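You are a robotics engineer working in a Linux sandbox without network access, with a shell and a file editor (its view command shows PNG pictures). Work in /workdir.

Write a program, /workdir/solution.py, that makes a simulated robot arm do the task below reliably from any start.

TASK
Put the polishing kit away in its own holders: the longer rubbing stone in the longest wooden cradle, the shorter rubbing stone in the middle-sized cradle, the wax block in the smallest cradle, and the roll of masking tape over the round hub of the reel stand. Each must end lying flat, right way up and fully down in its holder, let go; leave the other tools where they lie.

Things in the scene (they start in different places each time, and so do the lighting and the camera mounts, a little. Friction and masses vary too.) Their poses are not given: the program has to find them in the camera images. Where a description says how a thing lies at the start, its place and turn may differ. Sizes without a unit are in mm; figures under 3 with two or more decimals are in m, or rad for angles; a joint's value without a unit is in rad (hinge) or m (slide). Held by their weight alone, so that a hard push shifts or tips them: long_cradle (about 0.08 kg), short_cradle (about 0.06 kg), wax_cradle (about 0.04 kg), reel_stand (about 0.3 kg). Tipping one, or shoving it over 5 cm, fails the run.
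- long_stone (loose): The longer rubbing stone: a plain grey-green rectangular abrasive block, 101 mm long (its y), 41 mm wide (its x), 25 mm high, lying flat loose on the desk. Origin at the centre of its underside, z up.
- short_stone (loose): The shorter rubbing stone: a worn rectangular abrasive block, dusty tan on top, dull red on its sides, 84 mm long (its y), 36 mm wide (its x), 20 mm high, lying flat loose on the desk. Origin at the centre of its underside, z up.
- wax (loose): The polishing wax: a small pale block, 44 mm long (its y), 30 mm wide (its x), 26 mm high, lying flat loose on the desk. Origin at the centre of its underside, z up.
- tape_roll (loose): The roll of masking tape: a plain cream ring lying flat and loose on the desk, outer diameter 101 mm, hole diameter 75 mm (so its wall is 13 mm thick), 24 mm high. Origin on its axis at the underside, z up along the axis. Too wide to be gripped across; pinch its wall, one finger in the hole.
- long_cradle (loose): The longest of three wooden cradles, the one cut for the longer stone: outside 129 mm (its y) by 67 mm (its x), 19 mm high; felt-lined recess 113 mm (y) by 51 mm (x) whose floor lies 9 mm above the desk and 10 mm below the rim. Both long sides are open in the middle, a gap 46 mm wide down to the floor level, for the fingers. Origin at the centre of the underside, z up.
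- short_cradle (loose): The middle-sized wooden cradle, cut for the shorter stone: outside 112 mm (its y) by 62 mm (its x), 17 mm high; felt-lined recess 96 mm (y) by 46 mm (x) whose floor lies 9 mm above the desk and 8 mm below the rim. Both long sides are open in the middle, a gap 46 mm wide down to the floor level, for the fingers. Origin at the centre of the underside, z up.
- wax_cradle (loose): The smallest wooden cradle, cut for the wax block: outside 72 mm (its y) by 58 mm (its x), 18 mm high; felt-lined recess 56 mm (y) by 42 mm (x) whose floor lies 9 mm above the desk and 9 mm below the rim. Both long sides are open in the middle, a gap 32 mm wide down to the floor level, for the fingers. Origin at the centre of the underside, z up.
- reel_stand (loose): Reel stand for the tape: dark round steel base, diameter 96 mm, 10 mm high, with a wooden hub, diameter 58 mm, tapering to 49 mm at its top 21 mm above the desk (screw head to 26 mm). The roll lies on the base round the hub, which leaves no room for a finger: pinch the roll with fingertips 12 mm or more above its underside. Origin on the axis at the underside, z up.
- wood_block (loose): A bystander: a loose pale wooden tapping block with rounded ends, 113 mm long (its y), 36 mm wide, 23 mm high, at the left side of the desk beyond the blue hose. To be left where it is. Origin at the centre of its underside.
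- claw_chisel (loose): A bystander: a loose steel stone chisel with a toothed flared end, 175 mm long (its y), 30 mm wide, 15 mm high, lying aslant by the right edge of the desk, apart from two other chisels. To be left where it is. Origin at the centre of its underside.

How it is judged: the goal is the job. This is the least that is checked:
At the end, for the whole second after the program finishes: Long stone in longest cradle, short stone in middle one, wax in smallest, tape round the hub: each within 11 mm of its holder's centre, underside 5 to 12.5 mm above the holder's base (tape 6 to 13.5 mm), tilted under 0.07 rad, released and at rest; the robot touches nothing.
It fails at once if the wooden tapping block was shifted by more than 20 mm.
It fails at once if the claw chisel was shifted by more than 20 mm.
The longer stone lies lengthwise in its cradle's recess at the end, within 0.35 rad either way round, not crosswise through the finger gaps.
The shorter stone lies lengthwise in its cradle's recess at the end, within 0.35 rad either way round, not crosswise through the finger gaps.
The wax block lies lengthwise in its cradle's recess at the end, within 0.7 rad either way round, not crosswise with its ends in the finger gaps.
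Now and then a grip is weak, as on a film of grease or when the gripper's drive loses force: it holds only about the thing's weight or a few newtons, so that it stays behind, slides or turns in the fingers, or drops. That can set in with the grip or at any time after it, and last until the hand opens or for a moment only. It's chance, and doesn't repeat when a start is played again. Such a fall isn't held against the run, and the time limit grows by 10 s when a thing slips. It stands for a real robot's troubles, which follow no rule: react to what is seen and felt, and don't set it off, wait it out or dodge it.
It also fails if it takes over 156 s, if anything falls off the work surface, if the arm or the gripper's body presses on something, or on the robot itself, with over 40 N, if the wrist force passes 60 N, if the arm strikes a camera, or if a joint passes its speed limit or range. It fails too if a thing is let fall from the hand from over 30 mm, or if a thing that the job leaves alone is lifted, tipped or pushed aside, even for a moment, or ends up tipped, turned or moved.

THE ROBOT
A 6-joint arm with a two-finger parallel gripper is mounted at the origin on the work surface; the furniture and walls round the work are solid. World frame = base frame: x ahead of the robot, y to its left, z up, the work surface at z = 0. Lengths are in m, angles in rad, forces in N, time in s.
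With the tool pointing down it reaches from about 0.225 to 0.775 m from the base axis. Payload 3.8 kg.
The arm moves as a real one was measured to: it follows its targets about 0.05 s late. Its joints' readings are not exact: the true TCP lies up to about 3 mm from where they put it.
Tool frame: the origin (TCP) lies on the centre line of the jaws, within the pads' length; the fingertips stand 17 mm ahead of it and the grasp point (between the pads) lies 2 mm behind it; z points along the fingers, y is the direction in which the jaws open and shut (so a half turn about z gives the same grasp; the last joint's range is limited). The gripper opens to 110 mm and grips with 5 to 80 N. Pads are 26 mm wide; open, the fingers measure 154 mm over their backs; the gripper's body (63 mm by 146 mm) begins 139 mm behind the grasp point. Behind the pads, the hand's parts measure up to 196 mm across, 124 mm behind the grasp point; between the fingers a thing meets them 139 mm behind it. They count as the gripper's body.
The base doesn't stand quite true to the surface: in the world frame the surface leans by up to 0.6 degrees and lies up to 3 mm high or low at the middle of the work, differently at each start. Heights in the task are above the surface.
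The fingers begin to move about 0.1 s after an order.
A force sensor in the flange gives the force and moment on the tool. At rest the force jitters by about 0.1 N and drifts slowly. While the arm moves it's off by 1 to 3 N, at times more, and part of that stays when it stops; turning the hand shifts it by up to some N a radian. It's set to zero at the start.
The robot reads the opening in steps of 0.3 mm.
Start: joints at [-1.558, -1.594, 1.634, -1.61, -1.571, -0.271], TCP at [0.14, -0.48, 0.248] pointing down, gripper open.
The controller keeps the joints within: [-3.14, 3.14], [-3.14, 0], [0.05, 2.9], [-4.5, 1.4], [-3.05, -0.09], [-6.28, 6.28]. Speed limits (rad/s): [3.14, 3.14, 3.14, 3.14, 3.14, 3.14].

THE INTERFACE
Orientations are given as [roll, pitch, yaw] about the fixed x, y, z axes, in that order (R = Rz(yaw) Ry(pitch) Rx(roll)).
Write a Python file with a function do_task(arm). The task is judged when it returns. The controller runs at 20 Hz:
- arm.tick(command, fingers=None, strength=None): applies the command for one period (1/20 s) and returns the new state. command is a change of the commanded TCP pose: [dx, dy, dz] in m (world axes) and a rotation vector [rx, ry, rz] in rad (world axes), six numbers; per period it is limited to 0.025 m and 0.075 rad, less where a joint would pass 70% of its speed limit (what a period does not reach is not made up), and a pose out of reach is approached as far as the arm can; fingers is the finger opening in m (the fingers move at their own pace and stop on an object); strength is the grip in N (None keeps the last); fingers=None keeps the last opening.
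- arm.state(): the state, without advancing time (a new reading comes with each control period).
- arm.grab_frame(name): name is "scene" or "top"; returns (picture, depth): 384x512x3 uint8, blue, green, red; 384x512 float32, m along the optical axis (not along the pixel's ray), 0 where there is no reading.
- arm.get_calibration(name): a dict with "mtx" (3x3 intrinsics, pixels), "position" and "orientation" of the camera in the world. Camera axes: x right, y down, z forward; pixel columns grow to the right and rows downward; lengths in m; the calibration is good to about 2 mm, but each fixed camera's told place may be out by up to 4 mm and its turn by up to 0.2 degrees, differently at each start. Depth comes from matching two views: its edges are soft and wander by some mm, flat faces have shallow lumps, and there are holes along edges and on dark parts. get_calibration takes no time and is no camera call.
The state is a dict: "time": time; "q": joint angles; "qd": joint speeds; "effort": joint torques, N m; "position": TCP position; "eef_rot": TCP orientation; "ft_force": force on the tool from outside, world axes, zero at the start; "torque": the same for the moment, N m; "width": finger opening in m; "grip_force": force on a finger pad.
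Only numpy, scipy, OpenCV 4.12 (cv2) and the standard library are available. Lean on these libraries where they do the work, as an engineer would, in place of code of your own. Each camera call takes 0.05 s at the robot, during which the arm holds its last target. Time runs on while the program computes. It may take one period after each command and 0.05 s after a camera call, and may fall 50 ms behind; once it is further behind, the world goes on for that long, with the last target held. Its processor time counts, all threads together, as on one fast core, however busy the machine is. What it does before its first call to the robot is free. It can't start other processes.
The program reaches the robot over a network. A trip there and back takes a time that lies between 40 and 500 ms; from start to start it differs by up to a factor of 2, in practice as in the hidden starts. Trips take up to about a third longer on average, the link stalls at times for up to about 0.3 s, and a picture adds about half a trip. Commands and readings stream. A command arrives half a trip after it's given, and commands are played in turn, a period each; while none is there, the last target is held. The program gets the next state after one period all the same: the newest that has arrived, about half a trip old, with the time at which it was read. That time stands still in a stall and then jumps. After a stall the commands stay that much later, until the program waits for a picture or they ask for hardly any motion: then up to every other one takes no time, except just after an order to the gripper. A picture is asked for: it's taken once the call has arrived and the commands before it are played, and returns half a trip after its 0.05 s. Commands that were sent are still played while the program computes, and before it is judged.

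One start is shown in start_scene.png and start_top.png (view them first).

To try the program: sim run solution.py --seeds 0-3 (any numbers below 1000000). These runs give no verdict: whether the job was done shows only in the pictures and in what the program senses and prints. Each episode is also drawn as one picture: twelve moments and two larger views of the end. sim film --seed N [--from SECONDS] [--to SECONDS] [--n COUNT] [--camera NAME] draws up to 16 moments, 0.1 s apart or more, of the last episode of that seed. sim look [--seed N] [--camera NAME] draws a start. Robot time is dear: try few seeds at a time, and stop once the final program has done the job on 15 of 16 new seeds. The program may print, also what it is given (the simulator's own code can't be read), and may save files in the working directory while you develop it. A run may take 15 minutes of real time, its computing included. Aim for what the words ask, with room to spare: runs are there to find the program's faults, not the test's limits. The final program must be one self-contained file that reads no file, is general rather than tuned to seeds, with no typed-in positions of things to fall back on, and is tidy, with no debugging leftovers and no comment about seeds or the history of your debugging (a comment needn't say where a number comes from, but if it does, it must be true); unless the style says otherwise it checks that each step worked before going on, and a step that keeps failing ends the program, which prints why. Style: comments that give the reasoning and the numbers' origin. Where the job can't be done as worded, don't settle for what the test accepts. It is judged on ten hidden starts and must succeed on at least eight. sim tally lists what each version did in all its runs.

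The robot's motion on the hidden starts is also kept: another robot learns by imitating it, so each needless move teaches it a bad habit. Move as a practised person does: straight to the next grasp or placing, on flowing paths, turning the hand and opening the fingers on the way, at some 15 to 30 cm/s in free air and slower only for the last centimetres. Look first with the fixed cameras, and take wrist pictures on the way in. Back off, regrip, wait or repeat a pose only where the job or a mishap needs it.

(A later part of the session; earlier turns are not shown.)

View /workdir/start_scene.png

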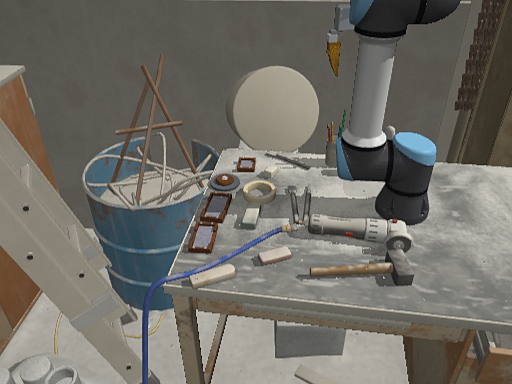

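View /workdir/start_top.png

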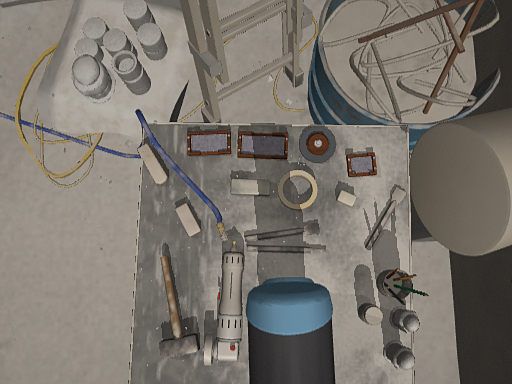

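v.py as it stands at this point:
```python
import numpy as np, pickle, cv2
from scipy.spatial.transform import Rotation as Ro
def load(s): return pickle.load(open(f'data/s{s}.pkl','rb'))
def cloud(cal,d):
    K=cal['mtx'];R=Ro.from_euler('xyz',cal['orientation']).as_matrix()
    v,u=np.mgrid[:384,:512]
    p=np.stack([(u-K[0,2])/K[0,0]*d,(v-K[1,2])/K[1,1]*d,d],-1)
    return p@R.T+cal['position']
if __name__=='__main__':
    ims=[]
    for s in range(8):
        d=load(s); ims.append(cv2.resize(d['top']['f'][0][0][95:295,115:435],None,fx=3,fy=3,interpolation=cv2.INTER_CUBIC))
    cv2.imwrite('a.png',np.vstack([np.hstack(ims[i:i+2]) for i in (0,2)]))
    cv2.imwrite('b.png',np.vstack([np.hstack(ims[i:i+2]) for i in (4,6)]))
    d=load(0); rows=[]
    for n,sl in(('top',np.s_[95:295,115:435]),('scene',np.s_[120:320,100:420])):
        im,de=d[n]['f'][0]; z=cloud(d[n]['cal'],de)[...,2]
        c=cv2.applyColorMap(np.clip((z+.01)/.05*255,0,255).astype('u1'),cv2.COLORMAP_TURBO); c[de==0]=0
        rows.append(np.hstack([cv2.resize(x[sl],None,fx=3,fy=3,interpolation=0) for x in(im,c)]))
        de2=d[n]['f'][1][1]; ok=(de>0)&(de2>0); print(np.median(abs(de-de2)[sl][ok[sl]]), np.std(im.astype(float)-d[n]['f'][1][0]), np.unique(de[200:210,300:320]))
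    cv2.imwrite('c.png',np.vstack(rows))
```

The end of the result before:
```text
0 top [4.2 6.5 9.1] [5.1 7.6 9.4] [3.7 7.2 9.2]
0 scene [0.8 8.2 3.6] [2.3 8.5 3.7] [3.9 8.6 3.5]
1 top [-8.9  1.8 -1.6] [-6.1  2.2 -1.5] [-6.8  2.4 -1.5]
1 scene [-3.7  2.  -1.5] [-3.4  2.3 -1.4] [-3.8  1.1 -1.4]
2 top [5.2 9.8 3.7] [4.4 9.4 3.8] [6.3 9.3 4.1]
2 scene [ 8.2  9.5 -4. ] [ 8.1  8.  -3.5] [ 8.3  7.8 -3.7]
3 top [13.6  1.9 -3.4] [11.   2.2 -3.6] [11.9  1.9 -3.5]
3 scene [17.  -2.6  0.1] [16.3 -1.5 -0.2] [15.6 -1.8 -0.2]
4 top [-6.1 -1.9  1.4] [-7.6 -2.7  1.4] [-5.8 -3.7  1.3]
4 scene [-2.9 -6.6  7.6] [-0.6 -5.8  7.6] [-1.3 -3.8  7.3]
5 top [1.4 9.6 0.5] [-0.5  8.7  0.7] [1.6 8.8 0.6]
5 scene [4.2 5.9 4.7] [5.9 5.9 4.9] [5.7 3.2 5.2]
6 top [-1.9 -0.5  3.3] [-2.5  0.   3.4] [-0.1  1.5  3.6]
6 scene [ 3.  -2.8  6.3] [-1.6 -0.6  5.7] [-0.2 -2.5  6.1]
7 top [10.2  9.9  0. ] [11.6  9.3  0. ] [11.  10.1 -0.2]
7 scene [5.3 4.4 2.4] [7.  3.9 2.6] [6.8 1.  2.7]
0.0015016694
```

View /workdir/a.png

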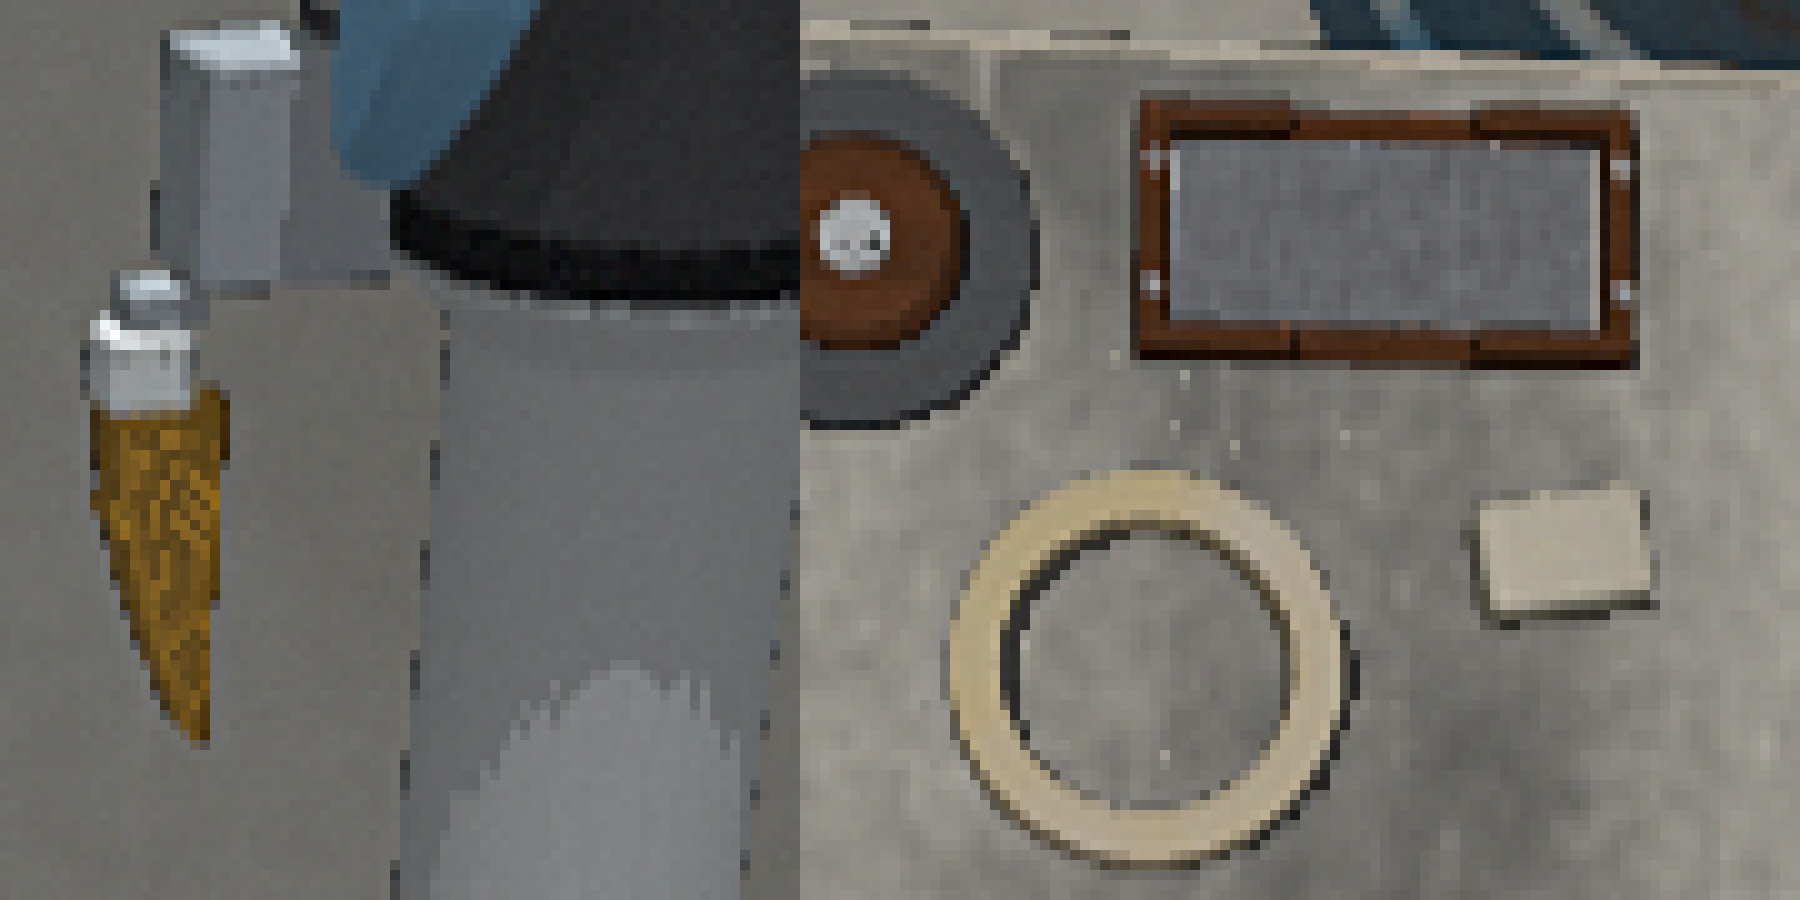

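```bash
cd /workdir; cat > v3.py <<'E'
from v import *
o=[]
for s in (0,4):
  d=load(s); H=np.full((240,300),-1.)
  for n in('top','scene'):
    de=d[n]['f'][0][1];P=cloud(d[n]['cal'],de)[de>0]
    i=((1.0-P[:,0])/.005).astype(int); j=((.7-P[:,1])/.005).astype(int); k=(i>=0)&(i<240)&(j>=0)&(j<300)
    np.maximum.at(H,(i[k],j[k]),P[k,2])
    for nm,b in dict(cup=(.16,.3,-.4,-.22),tank=(.3,.65,-.7,-.33),hose=(.28,.4,.1,.2)).items():
        m=(P[:,0]>b[0])&(P[:,0]<b[1])&(P[:,1]>b[2])&(P[:,1]<b[3])&(P[:,2]<.4)&(P[:,2]>.02); print(s,n,nm,P[m].min(0).round(3),P[m].max(0).round(3))
  c=cv2.applyColorMap(np.clip(H/.4*255,0,255).astype('u1'),cv2.COLORMAP_TURBO); c[H<-.05]=0
  c=cv2.resize(c,None,fx=3,fy=3,interpolation=0)
  for x in np.arange(0,1,.2): cv2.line(c,(0,int((1-x)*600)),(900,int((1-x)*600)),(90,90,90)); cv2.putText(c,'%.1f'%x,(0,int((1-x)*600)),0,.5,(255,255,255))
  for y in np.arange(-.6,.7,.2): cv2.line(c,(int((.7-y)*600),0),(int((.7-y)*600),720),(90,90,90)); cv2.putText(c,'%.1f'%y,(int((.7-y)*600),15),0,.5,(255,255,255))
  o.append(c)
cv2.imwrite('a.png',np.hstack(o))
E
python3 v3.py
```

View /workdir/a.png

```text
0 top cup [ 0.16 -0.4   0.02] [ 0.3   -0.22   0.113]
0 top tank [ 0.3   -0.552  0.02 ] [ 0.604 -0.33   0.275]
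0 top hose [0.28  0.102 0.02 ] [0.4   0.198 0.057]
0 scene cup [ 0.162 -0.4    0.02 ] [ 0.3   -0.22   0.121]
0 scene tank [ 0.3   -0.672  0.02 ] [ 0.65 -0.33  0.4 ]
0 scene hose [0.281 0.101 0.02 ] [0.4   0.2   0.046]
4 top cup [ 0.16 -0.4   0.02] [ 0.3   -0.22   0.111]
4 top tank [ 0.3   -0.609  0.02 ] [ 0.614 -0.33   0.273]
4 top hose [0.28  0.126 0.02 ] [0.398 0.2   0.048]
4 scene cup [ 0.169 -0.4    0.021] [ 0.3   -0.22   0.131]
4 scene tank [ 0.3   -0.668  0.02 ] [ 0.65 -0.33  0.4 ]
4 scene hose [0.28  0.105 0.02 ] [0.398 0.198 0.047]
```

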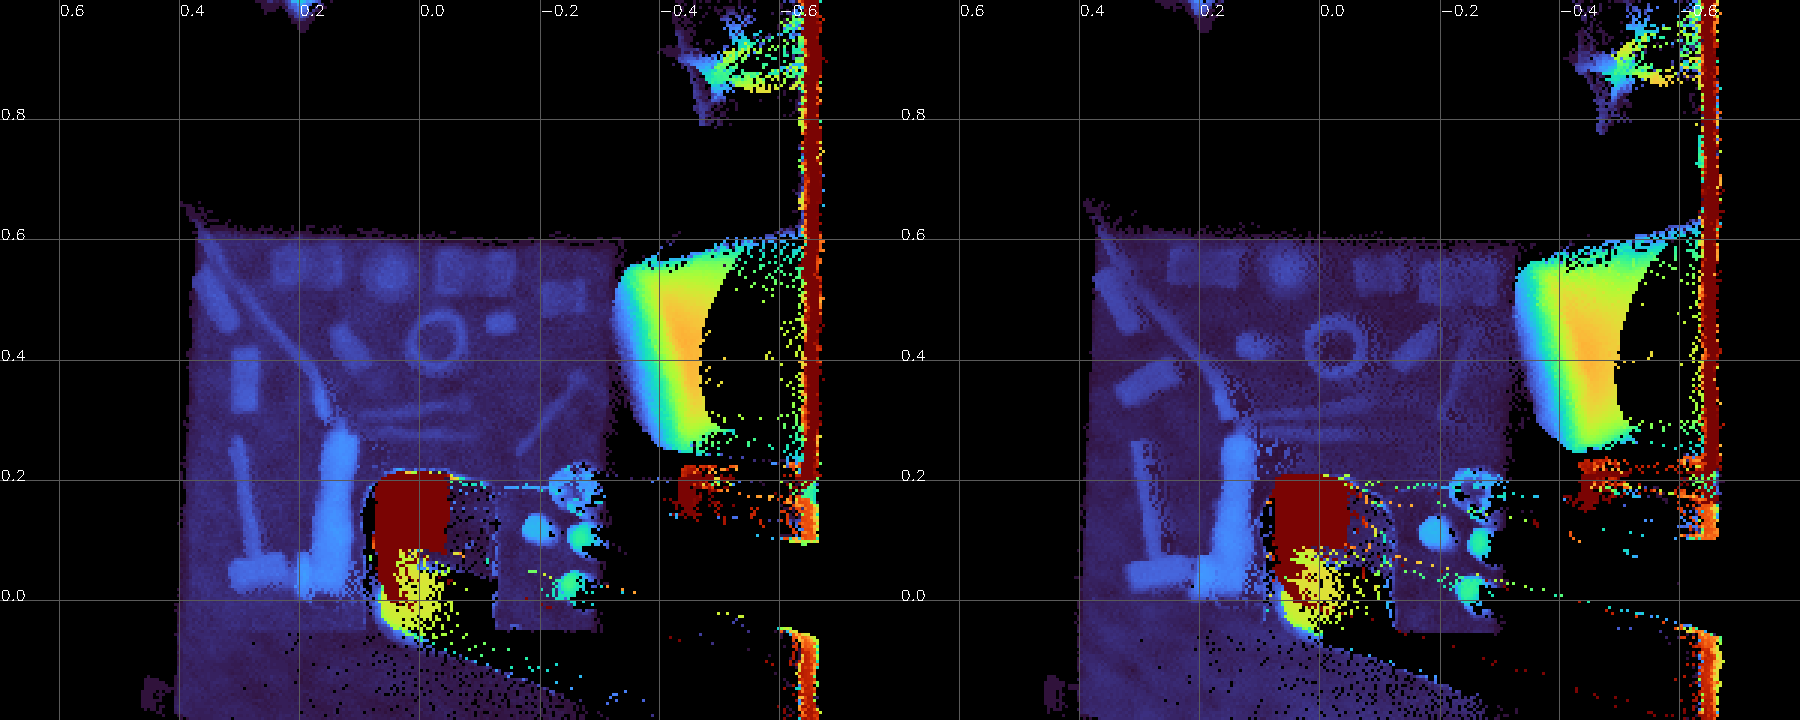

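```bash
cd /workdir; cat > probe.py <<'E'
import numpy as np, pickle
def do_task(arm):
    s=arm.state(); cur=np.r_[s['position'],s['eef_rot'][2]]; log=[]; shots=[]
    cal={n:arm.get_calibration(n) for n in('top','scene')}
    def tick(d,f=None,st=None):
        nonlocal cur
        cur=cur+d; s=arm.tick([*d[:3],0,0,d[3]],f,st); log.append((cur.copy(),f,s)); return s
    def go(t,f=None,v=.25):
        d=np.array(t)-cur; n=int(max(np.linalg.norm(d[:3])/v,abs(d[3])/1.2)*1.57*20)+4
        for w in np.diff(.5-.5*np.cos(np.linspace(0,np.pi,n+1))): tick(d*w,f); f=None
    def wait(n,f=None):
        for i in range(n): s=tick(np.zeros(4),f); f=None
        return s
    def shot(ns=('scene',)):
        wait(4)
        for n in ns: shots.append((n,arm.grab_frame(n),arm.state(),cur.copy()))
    shot(('top','scene'))
    go([.27,-.24,.29,1.57],.06); go([.42,-.05,.2,1.57]); go([.42,-.05,.08,1.57]); shot(('top','scene'))
    go([.35,.55,.2,np.pi/2])
    for k in range(7): go([.35,.55,.2,np.pi/2+k*np.pi/6]); shot()
    wait(16,.03); shot(); wait(16,.1); shot()
    go([.37,.05,.1,np.pi],.03); go([.37,.05,.028,np.pi]); shot(('top','scene'))
    f0=wait(6)['ft_force']
    for i in range(200):
        s=tick(np.array([0,0,-.0002,0]))
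        if s['ft_force'][2]-f0[2]>4: break
    wait(8); shot(); go([.37,.05,.1,np.pi]); wait(16,0.)
    pickle.dump((cal,log,shots),open('data/probe.pkl','wb'))
E
sim run probe.py --seeds 0; ls pics; cat > v4.py <<'E'
from v import *
np.set_printoptions(suppress=True,linewidth=200,precision=2)
cal,log,shots=pickle.load(open('data/probe.pkl','rb'))
for c,f,s in log[:26]+log[-75:-25]+log[-16:]: print('%.2f'%s['time'],c[:3]*1e3,(s['position']-c[:3])*1e3,s['ft_force'],'%.1f %.1f'%(s['width']*1e3,s['grip_force']))
def proj(c,p):
    q=(p-c['position'])@Ro.from_euler('xyz',c['orientation']).as_matrix(); q=q@c['mtx'].T; return q[...,:2]/q[...,2:]
o=[]
for n,(im,de),s,c in shots[1:]:
    print(n,(s['position']-c[:3])*1e3,s['eef_rot'],c[3],s['ft_force'])
    u=proj(cal[n],s['position']+[0,0,.04]); o.append(cv2.resize(cv2.getRectSubPix(im,(120,120),tuple(u.round()+.5)),None,fx=3,fy=3,interpolation=0))
while len(o)%5:o.append(o[0]*0)
cv2.imwrite('a.png',np.vstack([np.hstack(o[i:i+5]) for i in range(0,len(o),5)]))
E
python3 v4.py
```

View /workdir/a.png

```text
seed 0: ran (34.75 s)
  peaks (forces smoothed over 0.04 s; joint_speed as a share of its limit): {'wrist_N': 34.23, 'joint_speed': 0.3}
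seed 0 drawn, picture: /workdir/pics/film_9_0.png
1 run
film_9_0.png
0.00 [ 140.   -479.99  248.1 ] [0. 0. 0.] [0. 0. 0.] 110.5 0.0
0.00 [ 140.   -479.99  248.1 ] [0. 0. 0.] [0. 0. 0.] 110.5 0.0
0.03 [ 140.   -479.99  248.1 ] [ 0.01  0.   -0.  ] [ 0.05 -0.06  0.03] 110.5 0.0
0.07 [ 140.   -479.99  248.1 ] [ 0.01 -0.    0.01] [-0.02  0.02 -0.14] 110.5 0.0
0.93 [ 140.23 -479.58  248.17] [-0.22 -0.41 -0.07] [ 0.02  0.05 -0.1 ] 110.5 0.0
0.95 [ 140.89 -478.36  248.39] [-0.88 -1.64 -0.28] [-0.01 -0.22  0.13] 110.5 0.0
0.99 [ 141.99 -476.32  248.74] [-1.98 -3.68 -0.64] [0.05 0.03 0.07] 110.5 0.0
1.04 [ 143.53 -473.49  249.24] [-3.52 -6.51 -1.13] [-0.07 -0.05  0.21] 110.5 0.0
1.08 [ 145.48 -469.89  249.87] [ -5.47 -10.11  -1.76] [ 0.03 -0.07 -0.03] 110.5 0.0
1.18 [ 147.84 -465.53  250.63] [ -7.63 -14.1   -2.48] [-0.18 -0.84 -0.09] 110.5 0.0
1.23 [ 150.59 -460.45  251.51] [ -9.97 -18.35  -3.27] [-0.03 -0.74  0.01] 107.4 0.0
1.27 [ 153.71 -454.69  252.52] [-12.18 -22.41  -4.  ] [-0.66 -0.96  0.1 ] 93.6 0.0
1.32 [ 157.18 -448.28  253.64] [-14.29 -26.29  -4.73] [-1.1  -0.66 -0.42] 75.3 0.0
1.38 [ 160.98 -441.27  254.86] [-16.3  -30.    -5.36] [-0.49  0.03 -0.97] 65.4 0.0
1.41 [ 165.08 -433.7   256.18] [-18.97 -34.94  -6.21] [-0.36  0.4  -0.73] 62.6 0.0
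1.46 [ 169.45 -425.63  257.59] [-20.87 -38.46  -6.81] [-0.21 -0.81 -0.86] 60.9 0.0
1.49 [ 174.07 -417.11  259.08] [-23.62 -43.55  -7.68] [-0.05 -0.2  -0.15] 60.3 0.0
1.54 [ 178.89 -408.2   260.64] [-25.34 -46.73  -8.23] [-0.73  0.12 -0.32] 60.1 0.0
1.62 [ 183.9  -398.96  262.25] [-25.03 -46.18  -8.12] [-0.42  0.2   0.48] 60.1 0.0
1.65 [ 189.05 -389.45  263.91] [-27.58 -50.9   -8.95] [0.25 0.3  0.78] 60.1 0.0
1.69 [ 194.3  -379.75  265.6 ] [-29.41 -54.28  -9.54] [-0.18 -1.08 -0.79] 60.1 0.0
1.77 [ 199.63 -369.91  267.32] [-27.33 -50.47  -8.85] [-0.5   0.61 -0.63] 60.1 0.0
1.82 [ 205.   -360.    269.05] [-27.94 -51.62  -9.04] [ 0.07 -0.31  0.1 ] 60.1 0.0
1.84 [ 210.37 -350.09  270.78] [-31.67 -58.52 -10.25] [ 0.34 -0.54 -0.45] 60.1 0.0
1.89 [ 215.7  -340.25  272.5 ] [-32.02 -59.14 -10.35] [ 1.49 -0.39  0.19] 60.1 0.0
1.94 [ 220.96 -330.54  274.19] [-32.13 -59.36 -10.37] [ 1.72 -0.58 -0.53] 60.1 0.0
29.12 [370.   50.   24.4] [0.   0.   1.98] [-5.43 -2.74  0.37] 29.9 0.0
29.18 [370.   50.   24.2] [0.   0.   1.97] [-5.59 -3.02  0.24] 29.9 0.0
29.23 [370.  50.  24.] [ 0.   -0.    1.98] [-6.   -3.24  0.04] 29.9 0.0
29.27 [370.   50.   23.8] [ 0.01 -0.    1.97] [-5.73 -2.92  0.21] 29.9 0.0
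29.30 [370.   50.   23.6] [ 0.   -0.    2.07] [-5.78 -2.82  0.11] 29.9 0.0
29.35 [370.   50.   23.4] [-0.    0.    2.07] [-5.67 -2.64  0.66] 29.9 0.0
29.43 [370.   50.   23.2] [ 0.   -0.01  1.98] [-5.79 -2.72  0.32] 29.9 0.0
29.48 [370.  50.  23.] [ 0.   -0.    1.98] [-5.55 -2.7   0.03] 29.9 0.0
29.52 [370.   50.   22.8] [ 0.   -0.    1.98] [-5.86 -2.47 -0.12] 29.9 0.0
29.57 [370.   50.   22.6] [ 0.   -0.    1.98] [-6.03 -2.77  0.04] 29.9 0.0
29.62 [370.   50.   22.4] [-0.01 -0.    1.97] [-5.88 -2.48 -0.21] 29.9 0.0
29.68 [370.   50.   22.2] [ 0.   -0.    1.98] [-5.92 -2.75 -0.03] 29.9 0.0
29.73 [370.  50.  22.] [ 0.   -0.01  1.98] [-5.74 -2.61  0.05] 29.9 0.0
29.77 [370.   50.   21.8] [ 0.   -0.    1.98] [-5.94 -2.39  0.25] 29.9 0.0
29.83 [370.   50.   21.6] [ 0.   -0.01  1.94] [-5.81 -2.51  0.  ] 29.9 0.0
29.88 [370.   50.   21.4] [ 0.01 -0.    1.95] [-5.76 -2.66  0.09] 29.9 0.0
29.93 [370.   50.   21.2] [-0.    0.    1.97] [-5.64 -2.46 -0.09] 29.9 0.0
29.98 [370.  50.  21.] [ 0.   -0.    1.98] [-5.75 -2.19  0.16] 29.9 0.0
30.03 [370.   50.   20.8] [ 0.   -0.    1.94] [-5.84 -2.76  0.17] 29.9 0.0
30.08 [370.   50.   20.6] [ 0.   -0.01  1.94] [-5.66 -2.77  0.15] 29.9 0.0
30.13 [370.   50.   20.4] [-0.   -0.01  1.94] [-6.02 -2.7   0.28] 29.9 0.0
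30.15 [370.   50.   20.2] [-0.   -0.    2.07] [-5.98 -2.81  0.45] 29.9 0.0
30.15 [370.  50.  20.] [-0.   -0.    2.27] [-5.98 -2.81  0.45] 29.9 0.0
30.15 [370.   50.   19.8] [-0.   -0.    2.47] [-5.98 -2.81  0.45] 29.9 0.0
30.15 [370.   50.   19.6] [-0.   -0.    2.67] [-5.98 -2.81  0.45] 29.9 0.0
30.38 [370.   50.   19.4] [ 0.   -0.01  1.94] [-5.54 -2.55 -0.14] 29.9 0.0
30.43 [370.   50.   19.2] [ 0.01 -0.    1.98] [-5.56 -2.63  0.05] 29.9 0.0
30.48 [370.  50.  19.] [-0.   -0.    1.97] [-5.76 -2.73  0.06] 29.9 0.0
30.50 [370.   50.   18.8] [-0.01 -0.    2.07] [-5.5  -2.61  0.24] 29.9 0.0
30.54 [370.   50.   18.6] [ 0.   -0.    2.11] [-5.57 -2.78  0.42] 29.9 0.0
30.61 [370.   50.   18.4] [ 0.02 -0.    2.06] [-5.84 -2.78  1.5 ] 29.9 0.6
30.66 [370.   50.   18.2] [ 0.07 -0.01  2.1 ] [-6.27 -2.78  3.47] 29.9 1.5
30.71 [370.  50.  18.] [ 0.09 -0.02  2.15] [-7.29 -2.36  5.32] 29.9 2.5
30.76 [370.  50.  18.] [ 0.14 -0.03  2.01] [-7.99 -2.17  7.78] 29.9 3.6
30.82 [370.  50.  18.] [ 0.21 -0.05  1.83] [-8.94 -2.15 10.89] 29.9 5.2
30.88 [370.  50.  18.] [ 0.24 -0.05  1.69] [-9.94 -1.96 13.36] 29.9 6.5
30.93 [370.  50.  18.] [ 0.29 -0.06  1.56] [-10.99  -1.89  16.15] 29.9 7.8
30.97 [370.  50.  18.] [ 0.33 -0.07  1.46] [-11.87  -1.63  18.19] 29.9 8.9
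31.02 [370.  50.  18.] [ 0.36 -0.08  1.33] [-12.86  -1.46  21.  ] 29.9 10.3
31.07 [370.  50.  18.] [ 0.4  -0.08  1.17] [-14.39  -1.44  24.54] 29.9 12.0
31.11 [370.  50.  18.] [ 0.44 -0.09  1.1 ] [-15.09  -1.27  26.45] 29.9 13.1
31.16 [370.  50.  18.] [ 0.47 -0.09  0.97] [-16.28  -0.71  29.61] 29.9 14.6
31.22 [370.  50.  18.] [ 0.51 -0.1   0.86] [-17.38  -0.78  32.76] 29.9 16.2
31.27 [370.  50.  18.] [ 0.52 -0.11  0.86] [-17.56  -0.77  32.57] 29.9 16.1
31.32 [370.  50.  18.] [ 0.52 -0.1   0.87] [-17.56  -0.66  32.51] 29.9 16.0
31.72 [370.    50.    19.03] [ 0.54 -0.11 -0.15] [-17.26  -0.73  32.04] 29.9 15.9
31.76 [370.    50.    22.06] [ 0.54 -0.11 -3.18] [-17.49  -0.71  32.07] 29.9 15.9
31.82 [370.    50.    26.94] [ 0.53 -0.12 -8.06] [-17.23  -0.8   32.2 ] 29.9 15.8
31.82 [370.    50.    33.44] [  0.53  -0.12 -14.56] [-17.23  -0.8   32.2 ] 29.9 15.8
31.82 [370.    50.    41.21] [  0.53  -0.12 -22.33] [-17.23  -0.8   32.2 ] 29.9 15.8
32.42 [370.  50. 100.] [ -0.08   0.01 -44.62] [-6.41 -3.64  0.07] 29.9 0.0
32.48 [370.  50. 100.] [  0.01  -0.01 -35.43] [-5.62 -1.88  1.73] 29.9 0.0
32.52 [370.  50. 100.] [  0.07  -0.02 -27.97] [-5.91 -2.64 -0.1 ] 29.9 0.0
32.57 [370.  50. 100.] [  0.15  -0.02 -19.64] [-6.01 -2.8   0.55] 29.9 0.0
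32.63 [370.  50. 100.] [  0.22  -0.04 -10.26] [-5.   -3.35  1.22] 29.9 0.0
32.68 [370.  50. 100.] [ 0.26 -0.05 -5.  ] [-5.8  -2.31  1.51] 29.9 0.0
32.73 [370.  50. 100.] [ 0.31 -0.06 -1.53] [-5.52 -2.48  1.33] 29.9 0.0
32.76 [370.  50. 100.] [ 0.33 -0.06 -0.54] [-5.7  -2.72  1.42] 29.9 0.0
32.78 [370.  50. 100.] [ 0.3  -0.06  0.02] [-5.86 -2.87  1.29] 29.9 0.0
32.83 [370.  50. 100.] [ 0.2  -0.04  0.25] [-6.03 -2.82 -0.05] 29.9 0.0
32.89 [370.  50. 100.] [ 0.09 -0.03  0.12] [-5.98 -2.91 -0.07] 23.1 0.0
32.93 [370.  50. 100.] [ 0.03 -0.01  0.06] [-6.07 -2.97 -0.03] 11.0 0.0
32.98 [370.  50. 100.] [ 0.   -0.01  0.02] [-6.16 -2.65 -0.05] 4.5 0.0
33.02 [370.  50. 100.] [-0.   -0.    0.01] [-5.94 -2.67 -0.16] 1.7 0.0
33.12 [370.  50. 100.] [-0.  0.  0.] [-5.99 -2.64  0.05] 0.6 0.0
33.17 [370.  50. 100.] [-0. -0. -0.] [-5.93 -2.82 -0.04] 0.6 0.0
scene [ 0.   -0.01  0.  ] [-3.14  0.    1.85] 1.8546046535888245 [0.06 0.16 0.06]
top [ 0.   -0.01 -0.01] [-3.14  0.    1.57] 1.57 [ 1.47 -0.39  0.07]
scene [ 0.01 -0.    0.01] [ 3.14 -0.    1.57] 1.57 [ 1.27 -0.24  0.05]
scene [ 0.  0. -0.] [-3.14  0.    1.57] 1.5707963267948966 [ 1.43 -0.48 -0.09]
scene [ 0.01 -0.    0.  ] [3.14 0.   2.09] 2.0943951023931957 [-1.32 -0.14  0.01]
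scene [ 0.01 -0.01 -0.  ] [-3.14  0.    2.62] 2.6179938779914935 [-4.07 -0.66  0.06]
scene [ 0.   -0.01 -0.01] [-3.14 -0.    3.14] 3.1415926535897936 [-5.64 -3.11 -0.33]
scene [ 0. -0. -0.] [-3.14  0.   -2.62] 3.6651914291880914 [-6.27 -5.55 -0.22]
scene [ 0.01 -0.01 -0.  ] [-3.14  0.   -2.09] 4.188790204786391 [-5.53 -8.27 -0.23]
scene [ 0.   -0.01 -0.  ] [ 3.14 -0.   -1.57] 4.712388980384689 [ -3.45 -10.26  -0.03]
scene [ 0. -0. -0.] [-3.14  0.   -1.57] 4.712388980384689 [ -3.45 -10.19   0.3 ]
scene [-0.    0.    0.01] [-3.14  0.   -1.57] 4.712388980384689 [ -3.43 -10.04  -0.07]
top [-0.01 -0.   -0.03] [ 3.14 -0.   -3.14] 3.1415926535897936 [-5.75 -2.66  0.26]
scene [ 0. -0. -0.] [-3.14 -0.    3.14] 3.1415926535897936 [-5.65 -2.76  0.24]
scene [ 0.53 -0.1   0.88] [-3.14  0.   -3.14] 3.1415926535897936 [-17.45  -0.79  32.09]
```

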